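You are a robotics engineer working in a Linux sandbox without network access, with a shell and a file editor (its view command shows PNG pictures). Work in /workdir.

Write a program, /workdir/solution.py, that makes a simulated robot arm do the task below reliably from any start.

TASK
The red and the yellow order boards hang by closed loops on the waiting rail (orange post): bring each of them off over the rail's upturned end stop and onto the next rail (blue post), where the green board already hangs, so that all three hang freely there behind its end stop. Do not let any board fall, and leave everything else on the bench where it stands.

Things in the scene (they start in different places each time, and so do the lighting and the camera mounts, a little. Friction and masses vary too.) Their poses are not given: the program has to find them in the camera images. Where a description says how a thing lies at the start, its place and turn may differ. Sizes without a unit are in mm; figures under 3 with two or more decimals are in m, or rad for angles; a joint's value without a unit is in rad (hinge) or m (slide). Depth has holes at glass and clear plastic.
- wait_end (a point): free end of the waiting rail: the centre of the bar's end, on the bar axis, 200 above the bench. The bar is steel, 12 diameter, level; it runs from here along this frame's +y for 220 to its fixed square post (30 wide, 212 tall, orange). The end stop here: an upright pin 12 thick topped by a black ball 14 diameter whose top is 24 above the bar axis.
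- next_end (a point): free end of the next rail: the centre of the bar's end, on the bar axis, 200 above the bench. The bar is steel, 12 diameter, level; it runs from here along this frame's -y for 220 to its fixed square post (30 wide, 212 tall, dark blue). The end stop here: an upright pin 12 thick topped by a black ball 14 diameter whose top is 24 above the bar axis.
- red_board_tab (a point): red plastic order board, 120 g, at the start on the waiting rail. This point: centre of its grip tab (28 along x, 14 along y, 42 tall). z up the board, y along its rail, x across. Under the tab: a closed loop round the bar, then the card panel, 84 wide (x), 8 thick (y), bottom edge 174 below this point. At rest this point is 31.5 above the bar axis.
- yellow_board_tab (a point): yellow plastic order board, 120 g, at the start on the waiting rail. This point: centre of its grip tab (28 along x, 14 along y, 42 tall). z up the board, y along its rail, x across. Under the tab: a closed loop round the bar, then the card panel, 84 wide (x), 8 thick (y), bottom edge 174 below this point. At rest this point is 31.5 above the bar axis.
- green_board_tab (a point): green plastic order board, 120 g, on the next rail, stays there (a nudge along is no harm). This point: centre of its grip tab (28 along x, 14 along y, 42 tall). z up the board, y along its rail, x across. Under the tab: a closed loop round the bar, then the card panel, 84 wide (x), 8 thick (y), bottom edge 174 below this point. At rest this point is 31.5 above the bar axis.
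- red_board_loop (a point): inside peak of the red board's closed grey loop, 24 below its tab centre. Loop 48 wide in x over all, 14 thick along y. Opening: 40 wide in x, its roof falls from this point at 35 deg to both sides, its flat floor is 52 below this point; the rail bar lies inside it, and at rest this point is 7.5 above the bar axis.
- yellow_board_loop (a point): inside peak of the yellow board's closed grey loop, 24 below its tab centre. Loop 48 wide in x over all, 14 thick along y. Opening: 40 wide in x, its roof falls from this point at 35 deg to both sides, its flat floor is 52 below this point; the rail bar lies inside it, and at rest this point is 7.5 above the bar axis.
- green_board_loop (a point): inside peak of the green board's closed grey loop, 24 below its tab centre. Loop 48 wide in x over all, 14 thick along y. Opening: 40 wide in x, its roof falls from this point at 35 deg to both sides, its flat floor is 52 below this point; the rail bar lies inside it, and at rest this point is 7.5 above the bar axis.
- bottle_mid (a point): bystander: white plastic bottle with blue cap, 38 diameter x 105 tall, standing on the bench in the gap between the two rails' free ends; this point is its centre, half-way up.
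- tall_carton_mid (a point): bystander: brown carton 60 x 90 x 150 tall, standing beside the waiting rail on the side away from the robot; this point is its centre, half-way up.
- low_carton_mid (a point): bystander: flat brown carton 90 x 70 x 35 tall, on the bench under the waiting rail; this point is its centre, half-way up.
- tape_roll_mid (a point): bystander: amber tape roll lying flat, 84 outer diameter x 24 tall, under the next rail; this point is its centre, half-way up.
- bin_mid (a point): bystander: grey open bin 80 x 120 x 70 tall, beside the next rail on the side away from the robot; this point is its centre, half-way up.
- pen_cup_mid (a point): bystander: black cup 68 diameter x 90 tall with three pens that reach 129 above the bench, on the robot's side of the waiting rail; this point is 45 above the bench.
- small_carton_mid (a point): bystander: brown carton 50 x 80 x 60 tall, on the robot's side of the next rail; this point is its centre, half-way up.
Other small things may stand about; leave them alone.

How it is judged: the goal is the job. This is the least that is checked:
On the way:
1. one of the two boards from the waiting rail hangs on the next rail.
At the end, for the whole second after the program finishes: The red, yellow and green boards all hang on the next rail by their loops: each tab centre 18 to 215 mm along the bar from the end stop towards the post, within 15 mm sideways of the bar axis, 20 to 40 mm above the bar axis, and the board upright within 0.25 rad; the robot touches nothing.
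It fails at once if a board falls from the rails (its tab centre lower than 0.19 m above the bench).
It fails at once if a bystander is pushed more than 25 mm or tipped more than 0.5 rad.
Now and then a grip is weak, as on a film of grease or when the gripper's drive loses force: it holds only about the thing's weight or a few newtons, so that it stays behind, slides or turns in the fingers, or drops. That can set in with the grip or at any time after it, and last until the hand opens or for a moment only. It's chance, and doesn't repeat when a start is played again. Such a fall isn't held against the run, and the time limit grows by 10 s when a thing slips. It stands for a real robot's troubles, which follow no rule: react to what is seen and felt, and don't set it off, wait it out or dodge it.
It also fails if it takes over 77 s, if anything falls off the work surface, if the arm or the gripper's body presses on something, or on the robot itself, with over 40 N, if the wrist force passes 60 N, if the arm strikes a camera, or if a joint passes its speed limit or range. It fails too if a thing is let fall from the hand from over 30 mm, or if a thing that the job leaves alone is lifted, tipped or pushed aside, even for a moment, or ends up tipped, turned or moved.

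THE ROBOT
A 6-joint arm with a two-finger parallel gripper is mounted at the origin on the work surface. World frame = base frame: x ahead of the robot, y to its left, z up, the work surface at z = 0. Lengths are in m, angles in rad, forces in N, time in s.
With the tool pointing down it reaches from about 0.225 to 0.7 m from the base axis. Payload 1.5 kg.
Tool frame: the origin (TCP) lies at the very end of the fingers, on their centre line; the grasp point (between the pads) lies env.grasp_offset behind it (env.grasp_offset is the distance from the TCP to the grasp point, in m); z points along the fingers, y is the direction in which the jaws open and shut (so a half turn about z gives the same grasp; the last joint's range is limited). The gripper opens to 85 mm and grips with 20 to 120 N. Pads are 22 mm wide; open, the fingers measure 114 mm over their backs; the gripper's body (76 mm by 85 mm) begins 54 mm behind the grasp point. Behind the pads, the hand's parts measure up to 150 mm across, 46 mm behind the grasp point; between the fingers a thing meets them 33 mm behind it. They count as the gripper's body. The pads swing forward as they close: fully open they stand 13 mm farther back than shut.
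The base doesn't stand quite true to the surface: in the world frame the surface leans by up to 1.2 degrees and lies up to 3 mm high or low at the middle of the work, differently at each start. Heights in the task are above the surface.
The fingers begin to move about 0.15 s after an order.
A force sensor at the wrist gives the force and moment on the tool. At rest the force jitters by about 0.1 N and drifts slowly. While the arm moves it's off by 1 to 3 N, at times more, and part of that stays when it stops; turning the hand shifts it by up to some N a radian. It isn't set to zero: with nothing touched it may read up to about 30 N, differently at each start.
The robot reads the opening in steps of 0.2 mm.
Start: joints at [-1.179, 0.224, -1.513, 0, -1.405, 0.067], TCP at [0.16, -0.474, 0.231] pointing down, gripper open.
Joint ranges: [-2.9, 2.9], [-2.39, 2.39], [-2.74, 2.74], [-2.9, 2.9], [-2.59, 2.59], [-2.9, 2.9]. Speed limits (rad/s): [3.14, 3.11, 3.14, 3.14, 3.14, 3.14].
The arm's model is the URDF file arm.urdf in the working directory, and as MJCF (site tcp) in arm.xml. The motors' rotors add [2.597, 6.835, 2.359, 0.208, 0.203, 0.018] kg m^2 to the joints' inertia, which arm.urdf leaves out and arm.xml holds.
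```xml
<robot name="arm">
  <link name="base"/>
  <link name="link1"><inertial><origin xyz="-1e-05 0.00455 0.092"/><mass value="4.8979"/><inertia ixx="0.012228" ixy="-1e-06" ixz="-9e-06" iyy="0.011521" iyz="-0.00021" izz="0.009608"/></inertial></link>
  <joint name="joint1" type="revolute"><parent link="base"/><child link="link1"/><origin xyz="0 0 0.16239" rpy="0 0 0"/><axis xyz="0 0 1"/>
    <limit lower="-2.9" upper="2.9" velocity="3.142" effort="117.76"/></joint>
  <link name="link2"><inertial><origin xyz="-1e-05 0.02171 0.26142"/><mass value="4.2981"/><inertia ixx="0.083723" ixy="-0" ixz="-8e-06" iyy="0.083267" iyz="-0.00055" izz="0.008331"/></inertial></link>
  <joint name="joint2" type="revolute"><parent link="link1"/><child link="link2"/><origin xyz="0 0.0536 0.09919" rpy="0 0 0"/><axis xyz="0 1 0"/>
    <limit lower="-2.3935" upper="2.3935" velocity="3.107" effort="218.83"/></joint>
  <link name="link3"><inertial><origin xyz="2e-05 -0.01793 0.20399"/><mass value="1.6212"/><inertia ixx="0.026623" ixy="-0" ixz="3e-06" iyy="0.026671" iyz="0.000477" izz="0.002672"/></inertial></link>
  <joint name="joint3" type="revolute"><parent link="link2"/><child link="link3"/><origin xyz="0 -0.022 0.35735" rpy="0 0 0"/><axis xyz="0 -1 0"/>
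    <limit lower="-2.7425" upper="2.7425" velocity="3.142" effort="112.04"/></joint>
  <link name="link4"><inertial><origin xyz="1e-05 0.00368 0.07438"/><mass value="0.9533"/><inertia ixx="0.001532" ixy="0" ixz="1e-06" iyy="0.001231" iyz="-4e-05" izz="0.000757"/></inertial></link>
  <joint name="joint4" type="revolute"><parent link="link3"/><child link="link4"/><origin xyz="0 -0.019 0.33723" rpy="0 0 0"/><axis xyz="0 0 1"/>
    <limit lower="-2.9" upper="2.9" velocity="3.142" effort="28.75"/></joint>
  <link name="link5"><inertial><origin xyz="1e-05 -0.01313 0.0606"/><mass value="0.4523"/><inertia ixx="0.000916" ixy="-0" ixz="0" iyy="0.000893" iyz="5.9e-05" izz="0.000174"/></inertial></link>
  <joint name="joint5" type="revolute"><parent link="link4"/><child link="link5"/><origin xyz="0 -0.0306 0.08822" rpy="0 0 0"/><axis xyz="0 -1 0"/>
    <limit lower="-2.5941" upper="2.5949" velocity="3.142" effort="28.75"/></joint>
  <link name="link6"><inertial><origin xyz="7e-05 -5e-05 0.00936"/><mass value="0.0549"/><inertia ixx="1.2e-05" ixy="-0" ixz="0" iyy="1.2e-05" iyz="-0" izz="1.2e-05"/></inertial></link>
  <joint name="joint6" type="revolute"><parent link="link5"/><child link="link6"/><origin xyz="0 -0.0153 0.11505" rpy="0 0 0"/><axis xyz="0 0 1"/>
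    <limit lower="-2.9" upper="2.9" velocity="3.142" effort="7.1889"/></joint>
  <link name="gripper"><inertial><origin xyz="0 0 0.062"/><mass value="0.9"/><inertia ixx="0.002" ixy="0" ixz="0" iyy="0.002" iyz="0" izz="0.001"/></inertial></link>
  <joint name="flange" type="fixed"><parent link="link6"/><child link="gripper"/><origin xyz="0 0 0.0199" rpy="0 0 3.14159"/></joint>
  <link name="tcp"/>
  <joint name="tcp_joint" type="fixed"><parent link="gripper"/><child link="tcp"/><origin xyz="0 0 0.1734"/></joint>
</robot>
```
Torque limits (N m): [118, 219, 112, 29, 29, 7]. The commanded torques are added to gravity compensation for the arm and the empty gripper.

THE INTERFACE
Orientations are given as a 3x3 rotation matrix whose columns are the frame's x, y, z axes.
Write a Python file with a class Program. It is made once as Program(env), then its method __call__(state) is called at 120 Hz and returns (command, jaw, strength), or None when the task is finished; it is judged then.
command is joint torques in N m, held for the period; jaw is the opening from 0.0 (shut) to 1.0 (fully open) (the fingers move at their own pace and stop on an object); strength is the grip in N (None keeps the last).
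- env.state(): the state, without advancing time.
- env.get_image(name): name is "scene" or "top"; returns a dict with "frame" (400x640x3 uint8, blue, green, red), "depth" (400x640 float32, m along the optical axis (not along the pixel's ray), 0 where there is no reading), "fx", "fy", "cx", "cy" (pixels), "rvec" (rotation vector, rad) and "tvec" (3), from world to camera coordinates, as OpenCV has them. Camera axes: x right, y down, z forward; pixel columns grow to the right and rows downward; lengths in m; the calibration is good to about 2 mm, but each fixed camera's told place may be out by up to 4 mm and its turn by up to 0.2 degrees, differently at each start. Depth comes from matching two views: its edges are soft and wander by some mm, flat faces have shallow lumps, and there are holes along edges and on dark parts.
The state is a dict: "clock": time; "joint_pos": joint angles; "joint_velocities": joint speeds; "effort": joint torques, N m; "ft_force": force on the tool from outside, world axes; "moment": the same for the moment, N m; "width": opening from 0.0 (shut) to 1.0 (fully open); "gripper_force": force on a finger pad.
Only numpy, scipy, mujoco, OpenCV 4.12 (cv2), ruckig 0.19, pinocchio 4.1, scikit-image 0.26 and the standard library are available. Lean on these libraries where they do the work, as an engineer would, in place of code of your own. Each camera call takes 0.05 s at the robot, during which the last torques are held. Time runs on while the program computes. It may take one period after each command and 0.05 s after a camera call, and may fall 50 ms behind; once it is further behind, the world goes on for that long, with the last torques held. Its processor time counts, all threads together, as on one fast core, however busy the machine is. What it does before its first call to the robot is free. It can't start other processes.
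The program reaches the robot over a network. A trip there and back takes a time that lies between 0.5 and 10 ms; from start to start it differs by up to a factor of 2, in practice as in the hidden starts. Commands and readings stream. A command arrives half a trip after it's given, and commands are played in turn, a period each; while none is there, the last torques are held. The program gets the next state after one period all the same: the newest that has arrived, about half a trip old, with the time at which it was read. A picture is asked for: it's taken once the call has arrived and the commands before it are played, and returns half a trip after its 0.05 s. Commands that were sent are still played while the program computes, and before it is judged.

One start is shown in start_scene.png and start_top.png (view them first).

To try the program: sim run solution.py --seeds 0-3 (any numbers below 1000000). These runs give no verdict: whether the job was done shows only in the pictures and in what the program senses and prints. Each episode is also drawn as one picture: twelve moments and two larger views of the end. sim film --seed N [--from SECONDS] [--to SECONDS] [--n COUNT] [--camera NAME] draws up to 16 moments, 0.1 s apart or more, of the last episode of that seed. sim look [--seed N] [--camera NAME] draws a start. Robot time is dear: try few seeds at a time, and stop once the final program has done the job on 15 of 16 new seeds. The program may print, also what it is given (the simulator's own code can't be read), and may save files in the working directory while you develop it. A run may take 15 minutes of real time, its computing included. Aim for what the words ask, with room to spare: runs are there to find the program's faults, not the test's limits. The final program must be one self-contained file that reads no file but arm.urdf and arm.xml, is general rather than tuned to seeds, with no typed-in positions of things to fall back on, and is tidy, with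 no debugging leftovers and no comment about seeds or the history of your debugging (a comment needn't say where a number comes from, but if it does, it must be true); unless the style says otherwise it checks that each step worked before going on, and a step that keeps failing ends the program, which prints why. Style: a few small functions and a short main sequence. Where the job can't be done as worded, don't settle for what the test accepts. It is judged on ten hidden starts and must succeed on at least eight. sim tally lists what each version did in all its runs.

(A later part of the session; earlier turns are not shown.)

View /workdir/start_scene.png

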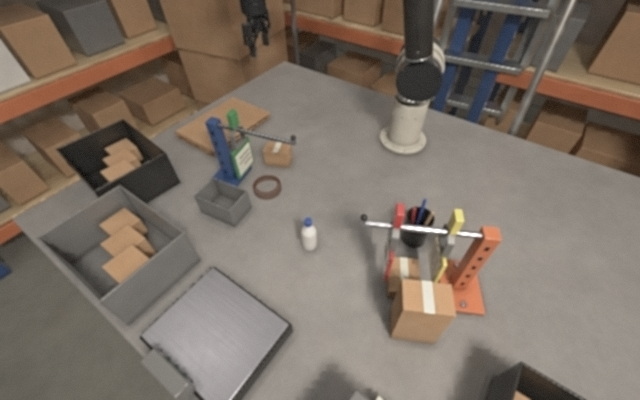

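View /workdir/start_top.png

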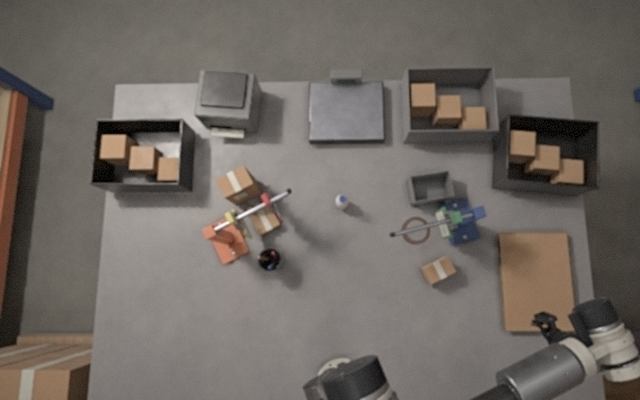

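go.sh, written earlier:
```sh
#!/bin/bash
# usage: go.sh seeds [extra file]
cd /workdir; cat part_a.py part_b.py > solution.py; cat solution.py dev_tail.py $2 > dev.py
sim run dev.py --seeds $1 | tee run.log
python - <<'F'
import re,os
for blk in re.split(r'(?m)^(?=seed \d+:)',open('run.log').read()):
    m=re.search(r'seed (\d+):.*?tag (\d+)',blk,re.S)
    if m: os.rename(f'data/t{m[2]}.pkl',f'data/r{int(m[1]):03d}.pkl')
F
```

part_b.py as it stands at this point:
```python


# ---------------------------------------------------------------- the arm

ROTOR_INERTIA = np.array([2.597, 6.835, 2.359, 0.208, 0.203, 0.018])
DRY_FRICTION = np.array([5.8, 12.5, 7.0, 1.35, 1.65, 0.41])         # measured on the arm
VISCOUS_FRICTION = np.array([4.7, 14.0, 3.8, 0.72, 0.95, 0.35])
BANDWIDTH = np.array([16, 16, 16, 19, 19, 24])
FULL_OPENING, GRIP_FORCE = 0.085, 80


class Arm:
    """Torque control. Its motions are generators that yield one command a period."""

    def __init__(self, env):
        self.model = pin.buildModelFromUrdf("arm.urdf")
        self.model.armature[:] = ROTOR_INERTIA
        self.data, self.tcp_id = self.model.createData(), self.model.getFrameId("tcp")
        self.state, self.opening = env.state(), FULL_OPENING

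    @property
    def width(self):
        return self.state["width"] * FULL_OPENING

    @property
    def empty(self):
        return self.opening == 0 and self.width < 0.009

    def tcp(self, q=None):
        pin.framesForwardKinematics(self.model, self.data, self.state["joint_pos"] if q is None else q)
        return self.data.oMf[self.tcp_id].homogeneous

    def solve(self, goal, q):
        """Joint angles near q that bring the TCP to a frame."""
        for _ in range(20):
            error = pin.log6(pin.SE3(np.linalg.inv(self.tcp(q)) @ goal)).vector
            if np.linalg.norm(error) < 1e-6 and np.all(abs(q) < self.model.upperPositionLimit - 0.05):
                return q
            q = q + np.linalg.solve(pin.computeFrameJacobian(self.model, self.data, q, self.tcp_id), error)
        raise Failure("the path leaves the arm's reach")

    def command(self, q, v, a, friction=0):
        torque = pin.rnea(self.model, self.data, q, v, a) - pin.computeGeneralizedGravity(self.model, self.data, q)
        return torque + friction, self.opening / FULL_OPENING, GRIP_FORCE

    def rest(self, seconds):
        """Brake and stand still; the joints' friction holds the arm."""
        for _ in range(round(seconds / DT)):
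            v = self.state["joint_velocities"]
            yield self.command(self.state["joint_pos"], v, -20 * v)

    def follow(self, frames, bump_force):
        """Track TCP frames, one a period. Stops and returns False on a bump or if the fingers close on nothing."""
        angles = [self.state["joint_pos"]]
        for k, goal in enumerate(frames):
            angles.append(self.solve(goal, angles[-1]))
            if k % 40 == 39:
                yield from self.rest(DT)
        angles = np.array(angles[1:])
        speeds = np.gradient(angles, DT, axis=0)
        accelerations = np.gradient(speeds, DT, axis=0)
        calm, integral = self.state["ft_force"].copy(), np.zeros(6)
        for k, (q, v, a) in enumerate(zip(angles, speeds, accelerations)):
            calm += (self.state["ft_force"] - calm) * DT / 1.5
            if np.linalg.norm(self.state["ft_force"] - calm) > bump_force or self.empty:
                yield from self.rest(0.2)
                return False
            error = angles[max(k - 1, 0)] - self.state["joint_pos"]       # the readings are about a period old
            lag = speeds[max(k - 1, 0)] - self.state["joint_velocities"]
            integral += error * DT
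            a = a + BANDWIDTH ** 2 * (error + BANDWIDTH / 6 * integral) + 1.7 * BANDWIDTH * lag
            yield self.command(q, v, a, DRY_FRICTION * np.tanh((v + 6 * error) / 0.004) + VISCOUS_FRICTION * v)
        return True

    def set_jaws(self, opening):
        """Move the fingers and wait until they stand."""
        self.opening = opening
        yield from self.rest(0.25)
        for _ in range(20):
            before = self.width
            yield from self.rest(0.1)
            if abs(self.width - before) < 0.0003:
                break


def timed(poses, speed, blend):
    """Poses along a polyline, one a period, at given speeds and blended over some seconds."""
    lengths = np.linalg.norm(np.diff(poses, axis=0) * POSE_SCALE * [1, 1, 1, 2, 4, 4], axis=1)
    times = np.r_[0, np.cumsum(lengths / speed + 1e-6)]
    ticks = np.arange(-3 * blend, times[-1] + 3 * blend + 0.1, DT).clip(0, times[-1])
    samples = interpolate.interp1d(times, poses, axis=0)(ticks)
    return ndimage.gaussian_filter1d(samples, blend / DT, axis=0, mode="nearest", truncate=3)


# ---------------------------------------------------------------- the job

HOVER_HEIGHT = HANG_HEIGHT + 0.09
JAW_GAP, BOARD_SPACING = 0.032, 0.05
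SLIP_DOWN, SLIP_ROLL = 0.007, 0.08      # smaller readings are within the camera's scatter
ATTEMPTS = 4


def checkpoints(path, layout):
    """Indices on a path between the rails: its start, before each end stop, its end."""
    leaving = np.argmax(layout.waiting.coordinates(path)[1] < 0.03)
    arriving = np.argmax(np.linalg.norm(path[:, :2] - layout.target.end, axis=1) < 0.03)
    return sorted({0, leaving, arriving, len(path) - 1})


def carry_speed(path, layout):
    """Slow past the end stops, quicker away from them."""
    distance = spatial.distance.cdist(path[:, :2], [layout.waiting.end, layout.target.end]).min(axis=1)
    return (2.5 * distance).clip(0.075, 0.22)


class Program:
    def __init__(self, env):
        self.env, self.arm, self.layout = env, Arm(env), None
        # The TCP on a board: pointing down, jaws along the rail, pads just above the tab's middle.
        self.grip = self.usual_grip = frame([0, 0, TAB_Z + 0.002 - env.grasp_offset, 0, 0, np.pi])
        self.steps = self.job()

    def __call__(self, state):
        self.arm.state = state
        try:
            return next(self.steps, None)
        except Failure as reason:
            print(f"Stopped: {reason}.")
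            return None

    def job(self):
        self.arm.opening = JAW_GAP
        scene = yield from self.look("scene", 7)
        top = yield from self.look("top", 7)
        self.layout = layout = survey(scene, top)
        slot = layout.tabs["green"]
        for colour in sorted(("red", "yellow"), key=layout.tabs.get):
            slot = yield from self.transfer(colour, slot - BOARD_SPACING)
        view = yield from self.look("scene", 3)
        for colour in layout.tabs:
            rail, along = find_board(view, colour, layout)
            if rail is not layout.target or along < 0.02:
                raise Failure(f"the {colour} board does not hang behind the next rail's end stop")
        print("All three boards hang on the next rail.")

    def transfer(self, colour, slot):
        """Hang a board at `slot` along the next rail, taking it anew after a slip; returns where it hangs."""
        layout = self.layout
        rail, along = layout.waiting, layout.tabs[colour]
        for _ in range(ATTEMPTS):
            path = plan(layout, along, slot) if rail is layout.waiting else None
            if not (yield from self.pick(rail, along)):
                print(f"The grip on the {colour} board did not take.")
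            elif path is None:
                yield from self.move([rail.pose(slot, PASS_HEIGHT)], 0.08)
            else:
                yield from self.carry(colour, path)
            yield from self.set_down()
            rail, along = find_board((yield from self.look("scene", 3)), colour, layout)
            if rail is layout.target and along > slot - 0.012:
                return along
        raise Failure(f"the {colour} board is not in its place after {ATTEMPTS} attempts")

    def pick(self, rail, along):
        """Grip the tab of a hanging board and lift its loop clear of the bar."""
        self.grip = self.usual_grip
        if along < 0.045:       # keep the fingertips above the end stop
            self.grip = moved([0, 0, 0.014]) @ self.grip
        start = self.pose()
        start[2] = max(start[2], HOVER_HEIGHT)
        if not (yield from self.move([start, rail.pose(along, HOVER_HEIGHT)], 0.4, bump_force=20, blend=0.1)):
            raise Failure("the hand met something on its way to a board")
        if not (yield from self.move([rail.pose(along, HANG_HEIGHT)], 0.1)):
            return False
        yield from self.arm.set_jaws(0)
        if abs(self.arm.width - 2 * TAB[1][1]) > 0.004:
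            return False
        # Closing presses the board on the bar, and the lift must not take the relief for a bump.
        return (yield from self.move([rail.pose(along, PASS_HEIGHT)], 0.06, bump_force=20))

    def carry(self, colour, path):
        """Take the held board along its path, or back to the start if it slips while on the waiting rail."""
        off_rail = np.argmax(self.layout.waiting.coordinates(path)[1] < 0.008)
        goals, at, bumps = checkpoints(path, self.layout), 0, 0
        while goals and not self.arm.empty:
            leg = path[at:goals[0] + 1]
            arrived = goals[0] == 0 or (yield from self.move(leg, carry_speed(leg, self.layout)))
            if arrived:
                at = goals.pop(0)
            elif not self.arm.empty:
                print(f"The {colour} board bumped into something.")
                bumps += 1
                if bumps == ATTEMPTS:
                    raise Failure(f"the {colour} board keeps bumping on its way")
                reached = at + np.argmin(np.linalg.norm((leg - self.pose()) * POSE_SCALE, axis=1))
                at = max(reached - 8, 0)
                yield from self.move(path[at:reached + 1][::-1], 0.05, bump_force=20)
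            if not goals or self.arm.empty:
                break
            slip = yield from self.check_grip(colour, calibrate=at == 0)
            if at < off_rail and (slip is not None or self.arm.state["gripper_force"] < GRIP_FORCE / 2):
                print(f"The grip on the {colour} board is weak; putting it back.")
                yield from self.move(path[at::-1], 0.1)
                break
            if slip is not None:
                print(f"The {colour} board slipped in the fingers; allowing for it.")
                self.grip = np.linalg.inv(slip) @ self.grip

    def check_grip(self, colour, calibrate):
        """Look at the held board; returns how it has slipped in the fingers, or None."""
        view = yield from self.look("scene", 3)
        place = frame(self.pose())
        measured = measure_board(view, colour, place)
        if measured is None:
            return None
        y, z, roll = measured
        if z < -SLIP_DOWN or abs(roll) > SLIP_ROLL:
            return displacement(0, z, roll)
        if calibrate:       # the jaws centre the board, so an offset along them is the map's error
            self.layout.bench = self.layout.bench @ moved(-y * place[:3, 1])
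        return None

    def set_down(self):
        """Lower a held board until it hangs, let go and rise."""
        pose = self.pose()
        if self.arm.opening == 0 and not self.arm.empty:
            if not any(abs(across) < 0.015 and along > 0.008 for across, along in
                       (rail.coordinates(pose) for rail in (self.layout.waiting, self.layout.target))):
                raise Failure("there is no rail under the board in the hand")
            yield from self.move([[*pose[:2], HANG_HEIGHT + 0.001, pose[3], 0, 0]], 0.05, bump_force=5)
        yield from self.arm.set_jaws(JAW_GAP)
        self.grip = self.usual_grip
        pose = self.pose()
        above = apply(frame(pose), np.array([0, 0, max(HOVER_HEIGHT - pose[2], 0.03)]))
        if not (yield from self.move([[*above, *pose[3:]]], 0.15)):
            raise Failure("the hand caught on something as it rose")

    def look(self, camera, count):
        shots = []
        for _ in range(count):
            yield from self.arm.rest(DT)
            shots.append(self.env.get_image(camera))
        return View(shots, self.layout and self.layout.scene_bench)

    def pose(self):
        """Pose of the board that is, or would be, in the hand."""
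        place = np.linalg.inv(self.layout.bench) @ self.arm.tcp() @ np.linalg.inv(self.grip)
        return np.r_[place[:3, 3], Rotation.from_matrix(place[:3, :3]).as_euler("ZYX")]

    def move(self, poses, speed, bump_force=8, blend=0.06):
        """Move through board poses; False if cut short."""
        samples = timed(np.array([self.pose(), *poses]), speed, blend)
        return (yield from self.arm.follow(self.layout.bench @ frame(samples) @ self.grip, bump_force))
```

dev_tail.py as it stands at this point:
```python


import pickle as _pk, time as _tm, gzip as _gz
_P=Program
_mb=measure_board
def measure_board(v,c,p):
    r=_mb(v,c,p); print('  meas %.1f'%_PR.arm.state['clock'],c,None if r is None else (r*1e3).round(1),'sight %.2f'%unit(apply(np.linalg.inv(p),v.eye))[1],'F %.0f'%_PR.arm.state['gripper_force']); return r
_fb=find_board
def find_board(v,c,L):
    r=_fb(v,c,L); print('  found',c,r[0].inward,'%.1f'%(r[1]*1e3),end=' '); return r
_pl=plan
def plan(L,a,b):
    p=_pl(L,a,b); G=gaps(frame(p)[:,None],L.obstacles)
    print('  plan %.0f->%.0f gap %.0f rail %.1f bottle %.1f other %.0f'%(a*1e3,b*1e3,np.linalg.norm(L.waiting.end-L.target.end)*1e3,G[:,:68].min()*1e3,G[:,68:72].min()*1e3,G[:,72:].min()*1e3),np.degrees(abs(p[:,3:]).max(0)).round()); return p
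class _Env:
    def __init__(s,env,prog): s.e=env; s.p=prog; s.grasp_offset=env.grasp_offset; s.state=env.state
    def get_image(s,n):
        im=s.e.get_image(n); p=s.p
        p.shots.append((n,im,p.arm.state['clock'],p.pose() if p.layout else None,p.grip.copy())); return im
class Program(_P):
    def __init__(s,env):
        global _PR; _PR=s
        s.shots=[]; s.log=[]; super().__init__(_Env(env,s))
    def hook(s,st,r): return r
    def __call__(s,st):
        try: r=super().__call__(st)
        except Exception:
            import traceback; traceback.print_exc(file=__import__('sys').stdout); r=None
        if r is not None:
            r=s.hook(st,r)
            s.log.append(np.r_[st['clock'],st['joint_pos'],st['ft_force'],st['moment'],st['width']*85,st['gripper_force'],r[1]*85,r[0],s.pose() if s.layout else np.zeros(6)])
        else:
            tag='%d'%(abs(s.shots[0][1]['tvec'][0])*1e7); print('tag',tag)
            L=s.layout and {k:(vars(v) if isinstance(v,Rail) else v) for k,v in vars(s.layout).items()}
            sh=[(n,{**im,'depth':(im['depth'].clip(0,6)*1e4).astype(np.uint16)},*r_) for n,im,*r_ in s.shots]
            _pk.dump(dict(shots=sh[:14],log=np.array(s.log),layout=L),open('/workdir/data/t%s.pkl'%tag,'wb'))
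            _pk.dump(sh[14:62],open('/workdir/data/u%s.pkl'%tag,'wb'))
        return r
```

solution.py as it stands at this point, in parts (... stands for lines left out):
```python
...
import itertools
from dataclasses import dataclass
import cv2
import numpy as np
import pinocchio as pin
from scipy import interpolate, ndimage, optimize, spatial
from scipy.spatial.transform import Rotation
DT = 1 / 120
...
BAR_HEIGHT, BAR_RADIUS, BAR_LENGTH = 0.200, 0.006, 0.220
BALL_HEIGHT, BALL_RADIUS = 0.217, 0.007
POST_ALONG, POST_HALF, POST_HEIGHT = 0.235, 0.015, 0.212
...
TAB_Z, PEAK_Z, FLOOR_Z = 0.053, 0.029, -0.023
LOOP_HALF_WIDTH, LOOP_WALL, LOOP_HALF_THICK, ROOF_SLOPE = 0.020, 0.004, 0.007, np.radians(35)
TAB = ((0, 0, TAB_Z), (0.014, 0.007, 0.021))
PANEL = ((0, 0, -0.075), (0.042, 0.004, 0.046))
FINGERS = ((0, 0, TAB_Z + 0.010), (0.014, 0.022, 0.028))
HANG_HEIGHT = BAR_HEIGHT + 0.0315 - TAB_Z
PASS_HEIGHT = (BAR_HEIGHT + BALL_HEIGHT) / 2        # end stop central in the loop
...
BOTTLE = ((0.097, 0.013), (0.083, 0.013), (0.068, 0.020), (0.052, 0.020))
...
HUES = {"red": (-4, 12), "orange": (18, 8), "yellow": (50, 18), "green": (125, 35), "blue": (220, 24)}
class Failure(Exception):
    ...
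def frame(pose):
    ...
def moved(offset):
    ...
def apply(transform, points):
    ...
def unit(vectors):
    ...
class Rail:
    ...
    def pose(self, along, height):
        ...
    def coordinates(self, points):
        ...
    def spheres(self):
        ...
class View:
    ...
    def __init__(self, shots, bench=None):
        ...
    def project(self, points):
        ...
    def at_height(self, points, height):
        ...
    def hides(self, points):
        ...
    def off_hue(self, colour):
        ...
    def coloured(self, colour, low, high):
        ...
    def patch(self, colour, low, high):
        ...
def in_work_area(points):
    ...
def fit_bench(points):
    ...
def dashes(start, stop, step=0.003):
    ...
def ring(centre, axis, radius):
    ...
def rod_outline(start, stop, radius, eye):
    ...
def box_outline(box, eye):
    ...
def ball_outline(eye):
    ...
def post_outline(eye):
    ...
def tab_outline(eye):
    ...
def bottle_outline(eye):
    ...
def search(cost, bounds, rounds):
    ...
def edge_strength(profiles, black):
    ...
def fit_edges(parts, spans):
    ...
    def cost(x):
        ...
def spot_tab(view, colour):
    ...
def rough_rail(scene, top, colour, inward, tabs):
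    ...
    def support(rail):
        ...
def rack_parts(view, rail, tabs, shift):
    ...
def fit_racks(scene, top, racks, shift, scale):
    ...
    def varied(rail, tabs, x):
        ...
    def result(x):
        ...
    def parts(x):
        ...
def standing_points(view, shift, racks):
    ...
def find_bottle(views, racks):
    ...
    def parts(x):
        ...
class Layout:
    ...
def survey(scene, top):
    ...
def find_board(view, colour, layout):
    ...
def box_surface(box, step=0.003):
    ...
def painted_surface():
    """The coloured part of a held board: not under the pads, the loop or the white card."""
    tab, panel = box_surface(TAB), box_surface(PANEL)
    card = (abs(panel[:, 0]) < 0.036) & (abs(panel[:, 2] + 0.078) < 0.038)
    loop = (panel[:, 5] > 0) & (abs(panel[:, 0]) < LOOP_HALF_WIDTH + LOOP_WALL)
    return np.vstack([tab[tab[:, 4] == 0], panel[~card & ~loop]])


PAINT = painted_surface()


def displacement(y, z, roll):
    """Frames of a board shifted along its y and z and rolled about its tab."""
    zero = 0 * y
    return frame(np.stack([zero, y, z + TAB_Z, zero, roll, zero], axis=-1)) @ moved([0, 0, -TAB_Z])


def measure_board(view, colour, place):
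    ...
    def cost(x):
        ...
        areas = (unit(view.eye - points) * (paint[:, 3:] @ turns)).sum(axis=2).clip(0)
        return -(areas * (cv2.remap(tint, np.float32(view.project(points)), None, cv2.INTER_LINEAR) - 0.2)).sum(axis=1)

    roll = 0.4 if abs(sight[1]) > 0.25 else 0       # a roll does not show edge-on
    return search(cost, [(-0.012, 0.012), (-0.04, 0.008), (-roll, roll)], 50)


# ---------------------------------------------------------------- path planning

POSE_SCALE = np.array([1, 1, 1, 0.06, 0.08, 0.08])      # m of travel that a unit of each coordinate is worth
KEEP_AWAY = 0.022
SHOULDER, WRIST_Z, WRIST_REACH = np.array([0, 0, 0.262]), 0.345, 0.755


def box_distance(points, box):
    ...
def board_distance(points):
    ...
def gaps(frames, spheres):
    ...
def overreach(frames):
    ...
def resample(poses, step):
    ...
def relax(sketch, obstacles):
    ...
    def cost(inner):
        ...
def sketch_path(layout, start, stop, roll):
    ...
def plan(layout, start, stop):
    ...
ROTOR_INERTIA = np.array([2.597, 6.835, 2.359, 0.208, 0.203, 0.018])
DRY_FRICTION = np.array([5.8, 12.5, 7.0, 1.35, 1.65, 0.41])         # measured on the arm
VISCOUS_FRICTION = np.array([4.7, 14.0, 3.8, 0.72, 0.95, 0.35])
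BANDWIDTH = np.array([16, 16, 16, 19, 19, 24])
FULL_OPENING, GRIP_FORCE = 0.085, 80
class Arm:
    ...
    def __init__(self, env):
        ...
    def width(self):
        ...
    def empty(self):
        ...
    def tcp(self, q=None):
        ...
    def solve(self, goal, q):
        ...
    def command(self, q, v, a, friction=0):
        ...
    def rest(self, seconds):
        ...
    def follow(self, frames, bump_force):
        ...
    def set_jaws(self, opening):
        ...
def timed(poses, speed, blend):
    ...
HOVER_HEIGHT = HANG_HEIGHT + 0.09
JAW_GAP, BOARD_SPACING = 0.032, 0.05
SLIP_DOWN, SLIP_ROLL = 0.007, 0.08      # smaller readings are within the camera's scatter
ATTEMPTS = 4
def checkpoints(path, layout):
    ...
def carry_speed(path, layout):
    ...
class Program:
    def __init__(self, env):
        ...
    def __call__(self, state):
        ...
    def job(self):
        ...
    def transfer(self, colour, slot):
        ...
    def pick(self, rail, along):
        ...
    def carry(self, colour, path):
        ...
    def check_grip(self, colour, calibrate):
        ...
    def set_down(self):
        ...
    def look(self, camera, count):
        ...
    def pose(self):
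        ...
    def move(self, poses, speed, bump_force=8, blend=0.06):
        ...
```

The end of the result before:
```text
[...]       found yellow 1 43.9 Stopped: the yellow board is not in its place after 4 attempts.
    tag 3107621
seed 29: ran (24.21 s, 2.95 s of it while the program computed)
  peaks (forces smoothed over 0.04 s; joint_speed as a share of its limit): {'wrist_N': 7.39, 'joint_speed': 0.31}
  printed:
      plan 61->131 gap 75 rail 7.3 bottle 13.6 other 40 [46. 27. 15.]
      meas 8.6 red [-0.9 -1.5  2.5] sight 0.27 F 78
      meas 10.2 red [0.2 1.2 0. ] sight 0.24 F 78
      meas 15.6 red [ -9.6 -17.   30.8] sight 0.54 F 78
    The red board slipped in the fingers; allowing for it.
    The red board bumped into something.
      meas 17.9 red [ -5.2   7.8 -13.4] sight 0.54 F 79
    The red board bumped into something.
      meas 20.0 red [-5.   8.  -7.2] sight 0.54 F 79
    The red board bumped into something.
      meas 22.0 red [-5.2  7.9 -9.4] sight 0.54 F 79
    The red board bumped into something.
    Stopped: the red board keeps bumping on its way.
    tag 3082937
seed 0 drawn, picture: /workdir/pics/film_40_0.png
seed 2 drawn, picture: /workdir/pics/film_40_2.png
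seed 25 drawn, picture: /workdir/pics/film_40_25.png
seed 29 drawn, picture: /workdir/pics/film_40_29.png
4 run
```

```bash
cd /workdir; cat > ld.py <<'E'
import pickle
from part_a import *
np.set_printoptions(suppress=True,linewidth=220,precision=1)
def fix(sh): return [(n,{**im,'depth':im['depth'].astype(np.float32)/1e4},*r) for n,im,*r in sh]
def load(s):
    d=pickle.load(open('data/r%03d.pkl'%s,'rb')); l=d['layout']; L=Layout(**{k:(Rail(**v) if k in('waiting','target') else v) for k,v in l.items()})
    sh=fix(pickle.load(open('data/v%03d.pkl'%s,'rb'))); log=d['log']; out=[]
    for k in range(0,len(sh)-2,3):
        t=sh[k][2]; row=log[np.searchsorted(log[:,0],t)-1]
        out.append((View([x[1] for x in sh[k:k+3]],L.scene_bench),sh[k][3],t,row[15]==0))
    return L,out,d
def tile(V,F,extra=None):
    c=V.project(apply(F,np.array([0,0,-.01]))); z=np.linalg.norm(V.eye-F[:3,3])*5.5
    W=np.array([[z,0,130-z*c[0]],[0,z,190-z*c[1]]]); a=cv2.warpAffine((V.image*130).clip(0,255).astype(np.uint8),W,(266,380),flags=cv2.INTER_CUBIC)
    for G,col in ((F,(255,255,0)),(extra,(0,0,255))):
        if G is None: continue
        e=apply(np.linalg.inv(G),V.eye)
        for q in V.project(apply(G,np.vstack([box_outline(TAB,e),box_outline(PANEL,e)])[:,0]))@W[:,:2].T+W[:,2]: cv2.circle(a,tuple(np.round(q).astype(int).tolist()),0,col)
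    return a
E
python - <<'E'
from ld import *
T=[]
for s,ks in ((2,(0,1,4)),(25,(0,1,2,3,4)),(29,(1,2,3)),(0,(1,))):
    L,o,d=load(s)
    for k in ks:
        V,p,t,held=o[k]; F=frame(p); print(s,t,unit(apply(np.linalg.inv(F),V.eye))*10,np.degrees(p[3:]))
        if not held: F=frame(L.waiting.pose(find_board(V,'yellow',L)[1],HANG_HEIGHT))
        T.append(tile(V,F))
cv2.imwrite('a.png',np.vstack([np.hstack(T[:6]),np.hstack(T[6:])]))
E
```

View /workdir/a.png

```text
2 7.975 [6.  4.3 6.8] [-5.6 -0.  -0.1]
2 10.05 [2.5 4.2 8.7] [-7.8 23.4 -5.3]
2 21.225 [2.6 4.1 8.7] [-7.6 22.8 -5.2]
25 8.0833 [5.1 4.2 7.5] [-4.  0.  0.]
25 10.075 [2.2 3.4 9.2] [-6.1 18.8 -8.5]
25 14.7417 [5.5 4.5 7. ] [-4. -0.  0.]
25 19.125 [5.1 4.2 7.5] [-3.9  0.   0. ]
25 22.5 [5.5 4.5 7. ] [-3.9 -0.   0. ]
29 10.1 [4.4 2.4 8.7] [ 4.5 10.5 -6.6]
29 15.425 [2.2 5.4 8.1] [-2.2 27.4  7.6]
29 17.7667 [2.4 5.4 8.1] [-0.4 27.3  8.3]
0 9.5333 [5.6 2.2 8. ] [ 7.9 -0.6 -5.9]
```

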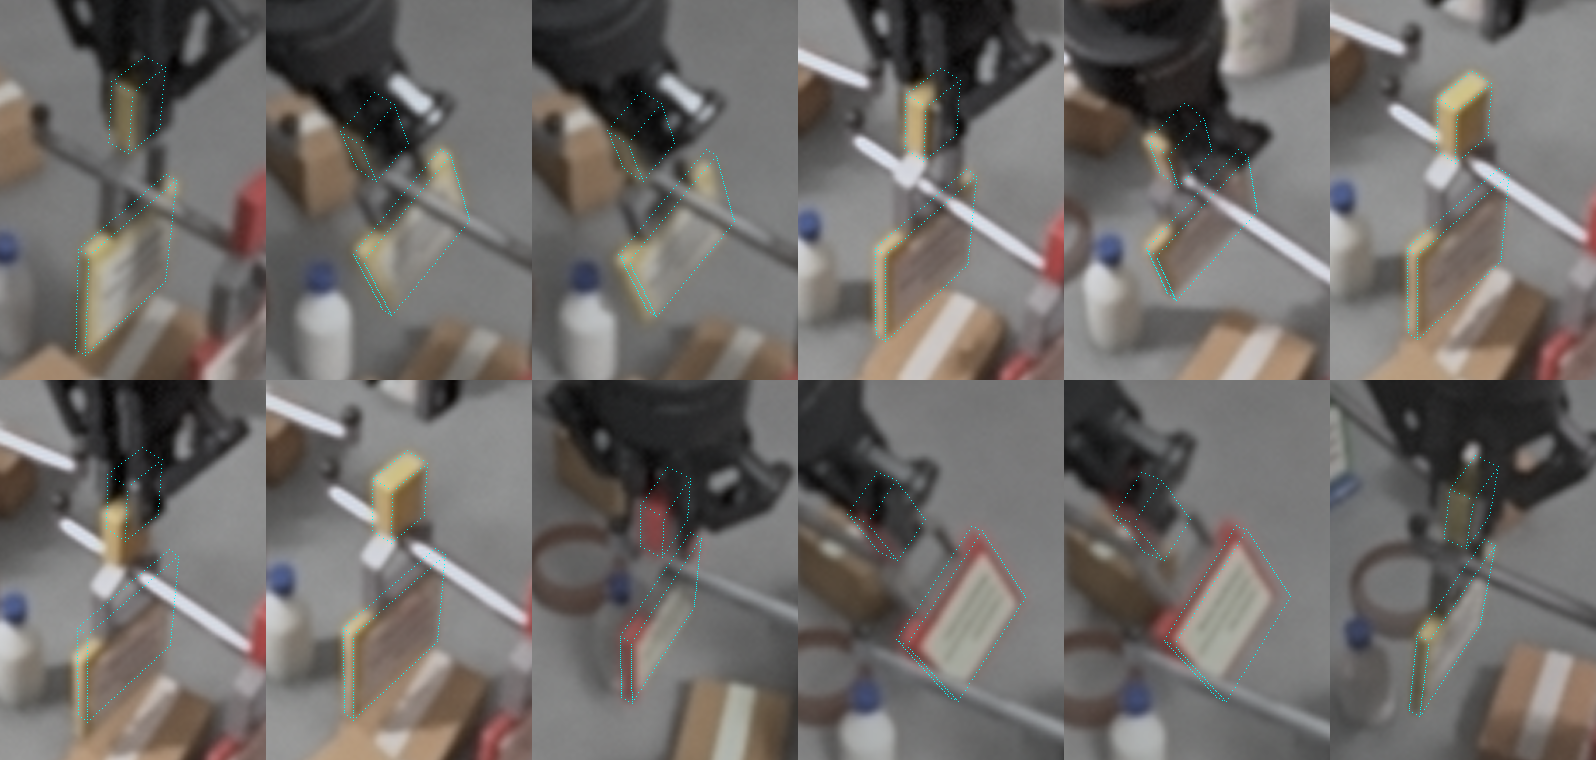

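```bash
cd /workdir; cat > slip2.py <<'E'
from ld import *
def disp(x,y,z,roll):
    zero=0*z
    return frame(np.stack([x+zero,y+zero,z+TAB_Z,zero,roll+zero,zero],axis=-1))@moved([0,0,-TAB_Z])
def meas(view,colour,place,xs,yfix=None):
    local=apply(np.linalg.inv(place),view.points)
    sight = unit(apply(np.linalg.inv(place), view.eye)-[0,0,-.075])
    face=local[(abs(local-[0,0,-.085])<[.034,.018,.03]).all(axis=2)][:,1]
    y=np.median(face)-.004*np.clip(sight[1]/.2,-1,1)
    near = (abs(local - [0, y, -0.04]) < [0.1, 0.016, 0.13]).all(axis=2)
    tint = (1 - view.off_hue(colour) / 12).clip(0, 1) * (view.hsv[..., 1] / 0.4).clip(0, 1) ** 2
    tint *= ndimage.binary_dilation(near, iterations=2)
    paint = PAINT[PAINT[:, 3:] @ sight > -0.3]; paint=paint[~view.hides(apply(place,paint[:,:3]))]
    def cost(x):
        frames = place @ disp(x[0],y if yfix is None else yfix,x[1],x[2])
        turns = frames[:, :3, :3].transpose(0, 2, 1)
        points = paint[:, :3] @ turns + frames[:, None, :3, 3]
        areas = (unit(view.eye - points) * (paint[:, 3:] @ turns)).sum(axis=2).clip(0)
        return -(areas * (cv2.remap(tint, np.float32(view.project(points)), None, cv2.INTER_LINEAR) - 0.2)).sum(axis=1)
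    on=abs(sight[1]) > 0.25
    r=search(cost,[(-xs*on,xs*on),(-.04,.012),(-.4*on,.4*on)],50)
    return np.r_[y,r]*1e3,len(face)
if __name__=='__main__':
  import sys
  for s in map(int,sys.argv[1:]):
    L,o,d=load(s); first=min(('red','yellow'),key=L.tabs.get)
    for V,p,t,held in o:
        if not held: continue
        F=frame(p); col=max(('red','yellow'),key=lambda c:(V.coloured(c,.05,.3)&(abs(apply(np.linalg.inv(F),V.points))<[.05,.015,.13]).all(2)).sum())
        print(s,'%.1f'%t,col,unit(apply(np.linalg.inv(F),V.eye))*10,*meas(V,col,F,0),meas(V,col,F,.006)[0],meas(V,col,F,0,0)[0])
E
export OMP_NUM_THREADS=1 OPENBLAS_NUM_THREADS=1; python slip2.py 0 2 25 29; python - <<'E'
from slip2 import *
for s in (1,4):
    shots=pickle.load(open('data/rec%d.pkl'%s,'rb'))
    L=survey(View([x[1] for x in shots[:7]]),View([x[1] for x in shots[7:14]]))
    for k in (0,1,2,3,5,6):
        sh=shots[14+3*k:17+3*k]; V=View([x[1] for x in sh],L.scene_bench); F=frame(sh[0][3]); col='red' if k<5 else 'yellow'
        print(s,k,col,unit(apply(np.linalg.inv(F),V.eye))*10,*meas(V,col,F,0),meas(V,col,F,.006)[0],meas(V,col,F,0,0)[0])
E
```

```text
0 8.3 yellow [5.6 2.5 7.9] [ 0.4  0.  -0.4  0. ] 196 [ 0.4  0.  -0.4  0. ] [ 0.4  0.  -0.8  0. ]
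0 9.5 yellow [5.6 2.2 8. ] [0.6 0.  7.6 0. ] 158 [0.6 0.  7.6 0. ] [0.6 0.  6.9 0. ]
0 14.8 yellow [-2.7  7.2  6.4] [ -0.4   0.   -0.8 -12.2] 508 [-0.4  5.4 -0.2 29.9] [-0.4  0.  -0.7 -9.3]
0 28.7 red [5.7 1.3 8.1] [1.5 0.  5.5 0. ] 104 [1.5 0.  5.5 0. ] [1.5 0.  3.5 0. ]
0 30.3 red [5.6 2.2 8. ] [1.8 0.  5.9 0. ] 162 [1.8 0.  5.9 0. ] [1.8 0.  3.  0. ]
0 35.4 red [-2.7  7.2  6.4] [ 0.8  0.  -1.2  1. ] 514 [ 0.8  2.6 -1.  19.7] [ 0.8  0.  -1.8  0.6]
2 8.0 yellow [6.  4.3 6.8] [ 1.   0.  -4.4  3.5] 275 [  1.   -2.   -5.3 -14.6] [ 1.   0.  -5.9 15.5]
2 10.1 yellow [2.5 4.2 8.7] [-0.3  0.   4.1  6.7] 209 [-0.3  2.4  3.9 27.1] [-0.3  0.   4.4  6.7]
2 19.2 yellow [6.  4.3 6.8] [-1.9  0.  -3.9  6.2] 275 [-1.9 -1.6 -4.9 -4.9] [-1.9  0.  -2.1 -9.7]
2 21.2 yellow [2.6 4.1 8.7] [  1.2   0.    0.7 -59.5] 202 [  1.2   2.5   3.4 -39.5] [  1.2   0.   -0.7 -54.1]
2 30.1 yellow [6.  4.3 6.8] [-1.3  0.  -3.3 24.5] 293 [-1.3 -1.2 -3.3 15.5] [-1.3  0.  -2.3 12.3]
2 31.4 yellow [6.  4.3 6.7] [-0.9  0.   2.4  7.8] 298 [-0.9 -0.8  2.2  1.7] [-0.9  0.   3.6  0.3]
2 33.5 yellow [7.1 4.7 5.3] [-1.   0.   1.8 11.8] 321 [-1.   0.6  1.6 16.4] [-1.   0.   2.6  2.4]
2 48.1 red [6.3 3.2 7.1] [-1.5  0.   1.4  7.6] 244 [-1.5 -1.5  0.9 -4. ] [ -1.5   0.    3.7 -10. ]
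2 49.8 red [6.1 4.4 6.6] [ 0.1  0.   0.2 14.1] 308 [ 0.1 -0.5  0.4 10.3] [ 0.1  0.   0.3 14.3]
2 51.8 red [7.1 4.6 5.3] [ 0.2  0.   0.3 12.5] 298 [ 0.2 -0.3  0.4  9.7] [ 0.2  0.   0.3 15.7]
25 8.1 yellow [5.1 4.2 7.5] [ 0.1  0.  -0.9 16.8] 310 [  0.1  -5.   -3.  -19.7] [ 0.1  0.  -1.3 18.4]
25 10.1 yellow [2.2 3.4 9.2] [-3.3  0.  -7.1 18.4] 158 [ -3.3  -4.7  -8.1 -16.3] [-3.3  0.   3.1  6.2]
25 19.1 yellow [5.1 4.2 7.5] [ -3.4   0.  -33.5  24.6] 369 [ -3.4  -5.9 -34.5 -18.6] [ -3.4   0.  -26.4  -3.7]
25 26.6 yellow [5.1 4.2 7.5] [-3.2  0.  -1.5 27.3] 330 [ -3.2  -5.1  -2.7 -14.3] [-3.2  0.   3.7 -1.5]
25 28.6 yellow [2.4 3.4 9.1] [-3.3  0.  -6.2 18. ] 167 [ -3.3  -4.8  -6.7 -16.9] [-3.3  0.   4.2  5. ]
25 37.6 yellow [5.1 4.3 7.4] [-3.9  0.  -2.  23. ] 313 [ -3.9  -5.7  -3.  -21.3] [-3.9  0.   4.1 -9.7]
25 39.6 yellow [2.1 3.3 9.2] [-4.   0.  -9.1 16. ] 162 [ -4.   -3.6  -4.4 -10.2] [-4.  0.  6.  3.]
29 8.5 red [6.1 2.7 7.4] [-1.7  0.  -1.8  0. ] 190 [-1.7  0.  -1.8  0. ] [-1.7  0.   0.3  0. ]
29 10.1 red [4.4 2.4 8.7] [0.8 0.  4.9 0. ] 149 [0.8 0.  4.9 0. ] [0.8 0.  3.5 0. ]
29 15.4 red [2.2 5.4 8.1] [  0.3   0.   -1.4 -10.1] 294 [  0.3  -1.7  -2.  -24.3] [ 0.3  0.  -1.8 -8.1]
29 17.8 red [2.4 5.4 8.1] [  0.5   0.   12.  -38.1] 212 [  0.5  -1.7  12.  -54.9] [  0.5   0.   12.  -36.5]
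29 19.8 red [2.3 5.4 8.1] [ -0.6   0.   12.  -28.7] 226 [ -0.6  -2.2  12.  -49.2] [ -0.6   0.   12.  -33.2]
29 21.8 red [2.3 5.4 8.1] [  0.2   0.   12.  -34.6] 221 [  0.2  -1.7  12.  -50.1] [  0.2   0.   12.  -33.8]
1 0 red [ 5.  -2.1  8.4] [1.8 0.  3.8 0. ] 235 [1.8 0.  3.8 0. ] [1.8 0.  5.2 0. ]
1 1 red [ 4.9 -2.8  8.2] [1.8 0.  1.  9.6] 295 [ 1.8 -1.5  1.4 -3.4] [  1.8   0.    4.5 -11.1]
1 2 red [4.9 6.1 6.2] [ 2.8  0.  -4.1 24.1] 478 [ 2.8 -3.7 -4.4 -2.4] [ 2.8  0.  -7.2 39.4]
1 3 red [4.3 6.9 5.9] [ 4.7  0.  -3.5 21.4] 478 [  4.7  -4.8  -3.9 -17.2] [ 4.7  0.  -7.9 39.1]
1 5 yellow [ 4.7 -3.8  8. ] [ 2.3  0.  -1.7  2.5] 428 [  2.3  -3.9  -2.7 -24.1] [  2.3   0.    0.7 -13.4]
1 6 yellow [ 4.9 -2.7  8.3] [2.  0.  2.8 0. ] 251 [2.  0.  2.8 0. ] [2.  0.  4.9 0. ]
4 0 red [6.3 0.9 7.7] [1.9 0.  2.2 0. ] 83 [1.9 0.  2.2 0. ] [1.9 0.  1.1 0. ]
4 1 red [6.2 0.7 7.8] [2.1 0.  2.2 0. ] 63 [2.1 0.  2.2 0. ] [2.1 0.  0.9 0. ]
4 2 red [5.3 5.5 6.5] [-0.3  0.  -0.7 21.7] 328 [-0.3 -1.9 -1.   7.1] [-0.3  0.  -0.4 20. ]
4 3 red [4.7 6.7 5.8] [-1.   0.  -0.7 16.5] 334 [ -1.   -3.6  -1.2 -10.2] [-1.   0.  -0.  11.6]
4 5 yellow [ 6.3 -0.6  7.7] [-0.5  0.   0.3  0. ] 90 [-0.5  0.   0.3  0. ] [-0.5  0.   0.7  0. ]
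4 6 yellow [6.2 0.9 7.8] [ 2.3  0.  -0.1  0. ] 81 [ 2.3  0.  -0.1  0. ] [ 2.3  0.  -1.3  0. ]
```

```bash
cd /workdir; cat > ev.py <<'E'
import pickle,numpy as np,sys
np.set_printoptions(suppress=True,linewidth=220,precision=1)
for s in map(int,sys.argv[1:]):
    L=pickle.load(open('data/r%03d.pkl'%s,'rb'))['log']; last=None; print('seed',s)
    for r in L:
        k=(round(r[14]/6),round(r[13]/.7) if r[15]==0 and r[13]<15 else 0,r[15])
        if k!=last and r[15]==0: print('  %.2f w %.1f F %.1f'%(r[0],r[13],r[14]),r[22:25]*1e3,r[7:10]-L[0,7:10])
        last=k
E
python ev.py 2 25 | head -90
python - <<'E'
t=open('part_a.py').read()
a=t.index("def displacement"); b=t.index("# ---------------------------------------------------------------- path planning")
t=t[:a]+'''def displacement(x, y, z, roll):
    """Frames of a board that is shifted, and rolled about its tab."""
    return frame(np.stack(np.broadcast_arrays(x, y, z + TAB_Z, 0, roll, 0), axis=-1)) @ moved([0, 0, -TAB_Z])


def measure_board(view, colour, place):
    """How far (y, z, roll) a held board is from the frame where it should be, and whether that shows a slip.

    Depth gives the plane of the panel and the board's colour gives its place in that plane.
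    """
    local = apply(np.linalg.inv(place), view.points)
    sight = unit(apply(np.linalg.inv(place), view.eye) - PANEL[0])
    face = local[(abs(local - [0, 0, -0.085]) < [0.034, 0.018, 0.03]).all(axis=2), 1]
    y = np.median(face) - PANEL[1][1] * np.clip(sight[1] / 0.2, -1, 1) if len(face) > 20 else 0
    near = (abs(local - [0, y, -0.04]) < [0.1, 0.016, 0.13]).all(axis=2)
    tint = (1 - view.off_hue(colour) / 12).clip(0, 1) * (view.hsv[..., 1] / 0.4).clip(0, 1) ** 2
    tint *= ndimage.binary_dilation(near, iterations=2)
    if tint.sum() < 15:
        return (0, 0, 0), False
    paint = PAINT[(PAINT[:, 3:] @ sight > -0.3) & ~view.hides(apply(place, PAINT[:, :3]))]

    def cost(x):
        frames = place @ displacement(x[0], y, *x[1:])
        turns = frames[:, :3, :3].transpose(0, 2, 1)
        points = paint[:, :3] @ turns + frames[:, None, :3, 3]
        areas = (unit(view.eye - points) * (paint[:, 3:] @ turns)).sum(axis=2).clip(0)
        return -(areas * (cv2.remap(tint, np.float32(view.project(points)), None, cv2.INTER_LINEAR) - 0.2)).sum(axis=1)

    sideways, turn = (0.005, 0.4) if abs(sight[1]) > 0.25 else (0, 0)       # neither shows edge-on
    _, z, roll = search(cost, [(-sideways, sideways), (-0.04, 0.01), (-turn, turn)], 50)
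    return (y, z, roll), z * np.hypot(*sight[:2]) < -SLIP_DOWN or abs(roll) > SLIP_ROLL


'''+t[b:]
t=t.replace("PAINT = painted_surface()\n","PAINT = painted_surface()\nSLIP_DOWN, SLIP_ROLL = 0.005, 0.08      # as the camera sees them; less is within its scatter\n")
open('part_a.py','w').write(t)
t=open('part_b.py').read()
t=t.replace("SLIP_DOWN, SLIP_ROLL = 0.007, 0.08      # smaller readings are within the camera's scatter\n","")
a=t.index("    def carry("); b=t.index("    def set_down")
t=t[:a]+'''    def carry(self, colour, path):
        """Take the held board along its path, or back to the start if its grip fails on the waiting rail."""
        off_rail = np.argmax(self.layout.waiting.coordinates(path)[1] < 0.008)
        goals, at, bumps, taken = checkpoints(path, self.layout), 0, 0, self.grip
        while True:
            at = yield from self.advance(path, at, goals[0])
            if at == len(path) - 1 or self.arm.empty:
                return
            bumped = at != goals[0]
            bumps += bumped
            if bumps == ATTEMPTS:
                raise Failure(f"the {colour} board keeps bumping on its way")
            place = frame(self.pose()) @ self.grip @ np.linalg.inv(taken)
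            (y, z, roll), slipped = measure_board((yield from self.look("scene", 3)), colour, place)
            if at < off_rail and (slipped or bumped or self.arm.state["gripper_force"] < GRIP_FORCE / 2):
                print(f"The {colour} board does not sit firmly in the fingers; putting it back.")
                yield from self.move(path[at::-1], 0.1)
                return
            if slipped or bumped:
                print(f"Allowing for how the {colour} board now sits in the fingers.")
                self.grip = np.linalg.inv(displacement(0, 0, z, roll)) @ taken
            if at == 0:     # the jaws centre the board, so an offset along them is the map's error
                self.layout.bench = self.layout.bench @ moved(-y * place[:3, 1])
            goals = [goal for goal in goals if goal > at]

    def advance(self, path, start, goal):
        """Follow a path from one index to another, backing off after a bump; returns the index reached."""
        leg = path[start:goal + 1]
        if start == goal or (yield from self.move(leg, carry_speed(leg, self.layout))):
            return goal
        reached = start + np.argmin(np.linalg.norm((leg - self.pose()) * POSE_SCALE, axis=1))
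        back = max(reached - 8, 0)
        if not self.arm.empty:
            print("The board bumped into something; backing off.")
            yield from self.move(path[back:reached + 1][::-1], 0.05, bump_force=20)
        return back

'''+t[b:]
open('part_b.py','w').write(t)
t=open('dev_tail.py').read()
t=t.replace("None if r is None else (r*1e3).round(1)","(np.array(r[0])*1e3).round(1),r[1]")
open('dev_tail.py','w').write(t)
E
./go.sh 2,3,25,29
```

```text
seed 2
  6.54 w 32.0 F 0.0 [453.4  28.8 178.7] [ 0.2  0.2 -0. ]
  6.83 w 14.0 F 9.6 [453.4  28.8 178.7] [-0.1  1.   2.2]
  6.84 w 13.1 F 67.1 [453.5  28.8 178.8] [-0.7 -2.7  7.2]
  6.85 w 13.1 F 78.1 [453.5  28.9 178.8] [0.3 2.6 3.8]
  17.77 w 32.0 F 0.0 [453.3  28.9 178.7] [0.  0.3 0.2]
  18.07 w 14.0 F 8.0 [453.4  29.  178.7] [-0.1 -0.   3. ]
  18.07 w 13.1 F 67.0 [453.4  29.  178.8] [-0.8  4.1  4.9]
  18.08 w 13.1 F 78.7 [453.4  28.9 178.8] [-0.8 -1.9  5. ]
  20.68 w 13.3 F 57.8 [450.2  -3.1 199. ] [ 0.1  1.2 -1.3]
  20.68 w 13.5 F 41.9 [450.2  -3.3 199.1] [ 0.4  1.5 -1.5]
  20.69 w 13.5 F 33.1 [450.2  -3.6 199.1] [ 0.6  1.3 -2.1]
  20.70 w 13.7 F 23.6 [450.1  -3.9 199.2] [ 0.5  1.6 -1.5]
  20.71 w 13.7 F 18.5 [450.1  -4.1 199.3] [ 0.7  1.3 -1.5]
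  20.72 w 13.7 F 14.5 [450.1  -4.4 199.4] [ 0.2  1.2 -1.4]
  20.77 w 12.9 F 78.9 [450.   -6.  199.8] [ 2.3  0.5 -3.6]
  20.77 w 12.9 F 81.9 [450.1  -6.3 199.9] [ 1.5  1.2 -1. ]
  28.72 w 32.0 F 0.0 [453.3  28.9 178.6] [ 0.2  0.1 -0. ]
  29.01 w 13.7 F 3.3 [453.3  28.9 178.6] [0.3 0.4 1.5]
  29.02 w 13.1 F 67.6 [453.3  28.9 178.7] [-0.8  2.5  4.7]
  29.02 w 13.1 F 78.3 [453.3  28.9 178.8] [-0.6  0.   4.6]
  46.72 w 32.0 F 0.0 [461.6 112.2 178.7] [-0.   0.4 -0.2]
  47.01 w 13.7 F 5.5 [461.6 112.2 178.7] [0.3 0.4 2.2]
  47.02 w 13.1 F 67.0 [461.6 112.3 178.8] [-0.   4.4  4.1]
  47.02 w 13.1 F 78.5 [461.6 112.2 178.8] [-0.5 -1.3  4.9]
seed 25
  6.65 w 32.0 F 0.0 [545.2  52.1 178.7] [-0.3 -0.   0.2]
  6.94 w 13.7 F 5.1 [545.2  52.2 178.7] [-0.2 -0.6  2.4]
  6.95 w 13.1 F 69.4 [545.2  52.2 178.8] [-0.9  2.8  4.6]
  6.96 w 13.1 F 78.2 [545.2  52.1 178.8] [-0.8 -1.3  3.7]
  17.69 w 32.0 F 0.0 [544.9  48.9 178.7] [-0.1  0.1  0.2]
  17.98 w 14.0 F 14.2 [544.9  49.  178.7] [-0.3  0.1  3. ]
  17.99 w 13.1 F 68.1 [544.9  48.8 178.8] [-0.3  1.3  5.3]
  18.00 w 13.1 F 78.1 [544.9  48.8 178.8] [-1.7 -1.2  3.7]
  18.25 w 13.3 F 57.2 [544.9  48.8 178.7] [ 0.2 -0.   0.5]
  18.26 w 13.5 F 42.3 [544.9  48.8 178.7] [-0.2  0.3  0.1]
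  18.27 w 13.5 F 32.8 [544.9  48.8 178.7] [ 0.1  0.1 -0.3]
  18.27 w 13.7 F 23.7 [544.9  48.8 178.7] [ 0.2  0.3 -0.5]
  18.28 w 13.7 F 18.5 [544.9  48.8 178.7] [-0.2  0.  -0.8]
  18.29 w 13.7 F 13.4 [544.9  48.8 178.7] [-0.1 -0.1 -0.9]
  18.31 w 14.0 F 7.8 [545.   48.8 178.8] [ 0.1 -0.3 -0.5]
  18.55 w 14.0 F 3.0 [544.9  48.8 191. ] [-0.1  0.2  0. ]
  18.63 w 14.0 F 3.2 [544.9  48.8 196. ] [-0.4  0.1 -0.4]
  25.18 w 32.0 F 0.0 [544.7  45.8 178.7] [-0.  -0.1  0.4]
  25.48 w 14.0 F 14.7 [544.7  45.8 178.7] [-0.   0.6  2.8]
  25.48 w 13.1 F 68.0 [544.7  45.7 178.8] [-0.6  0.8  5. ]
  25.49 w 13.1 F 78.1 [544.7  45.7 178.8] [-1.2 -1.5  3.1]
  36.16 w 32.0 F 0.0 [544.4  41.1 178.7] [0.2 0.1 0.3]
  36.45 w 14.0 F 16.7 [544.4  41.2 178.7] [0.1 2.  1.2]
  36.46 w 13.1 F 67.6 [544.4  41.  178.8] [-0.5 -1.4  4.2]
  36.47 w 13.1 F 78.0 [544.4  41.  178.8] [-1.5 -1.4  2.5]
seed 2: ran (20.66 s, 2.46 s of it while the program computed)
  peaks (forces smoothed over 0.04 s; joint_speed as a share of its limit): {'wrist_N': 5.4, 'joint_speed': 0.32}
  printed:
      plan 71->121 gap 42 rail 7.0 bottle 12.2 other 32 [17. 38.  6.]
      meas 7.5 yellow [  0.7  -4.6 -12.1] False sight 0.43 F 78
      meas 9.6 yellow [ 2.8  7.2 18.1] False sight 0.43 F 78
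      meas 11.6 yellow [ 1.2  4.8 25.1] False sight 0.38 F 78
      found yellow -1 120.2 Stopped: there is no clear way from one rail to the other.
    tag 3125676
seed 3: ran (34.92 s, 1.89 s of it while the program computed)
  peaks (forces smoothed over 0.04 s; joint_speed as a share of its limit): {'wrist_N': 6.33, 'joint_speed': 0.39}
  printed:
      plan 58->116 gap 359 rail 6.7 bottle 110.7 other 42 [22.  0.  0.]
      meas 7.9 yellow [0.9 0.4 0. ] False sight -0.24 F 78
      meas 8.9 yellow [-1.8  0.9  0. ] False sight -0.19 F 78
      meas 12.3 yellow [ -2.7   0.6 -14.8] False sight 0.60 F 78
      found yellow -1 120.7   plan 150->71 gap 359 rail 7.8 bottle 110.2 other 30 [22.  0.  9.]
      meas 22.8 red [ -1.4   2.5 -20.6] False sight -0.37 F 78
      meas 24.5 red [ -0.2   1.5 -18.6] False sight -0.28 F 78
      meas 28.4 red [ -0.4   1.1 -18.1] False sight 0.65 F 78
      found red -1 75.3   found red -1 75.3   found yellow -1 119.9   found green -1 167.8 All three boards hang on the next rail.
    tag 2968627
seed 25: ran (4.87 s, 2.55 s of it while the program computed)
  peaks (forces smoothed over 0.04 s; joint_speed as a share of its limit): {'wrist_N': 0.06, 'joint_speed': 0.0}
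  printed:
    Stopped: there is no clear way from one rail to the other.
    tag 3107621
seed 29: ran (40.73 s, 3.23 s of it while the program computed)
  peaks (forces smoothed over 0.04 s; joint_speed as a share of its limit): {'wrist_N': 5.58, 'joint_speed': 0.31}
  printed:
      plan 61->131 gap 75 rail 7.3 bottle 13.6 other 40 [46. 27. 15.]
      meas 8.9 red [-0.7  0.1  0. ] False sight 0.27 F 78
      meas 10.4 red [0.4 3.9 0. ] False sight 0.24 F 78
      meas 15.6 red [  0.2  -1.9 -20.6] False sight 0.54 F 78
      found red -1 133.6   plan 161->84 gap 75 rail 7.2 bottle 13.7 other 23 [47. 28. 14.]
      meas 26.5 yellow [ 1.  -2.1  0. ] False sight 0.11 F 78
      meas 28.4 yellow [-0.6  7.6  0. ] False sight 0.24 F 78
      meas 33.5 yellow [ -1.2  -1.9 -13.3] False sight 0.54 F 78
      found yellow -1 84.3   found red -1 131.8   found yellow -1 84.3   found green -1 180.7 All three boards hang on the next rail.
    tag 3082937
seed 2 drawn, picture: /workdir/pics/film_44_2.png
seed 3 drawn, picture: /workdir/pics/film_44_3.png
seed 25 drawn, picture: /workdir/pics/film_44_25.png
seed 29 drawn, picture: /workdir/pics/film_44_29.png
4 run
```

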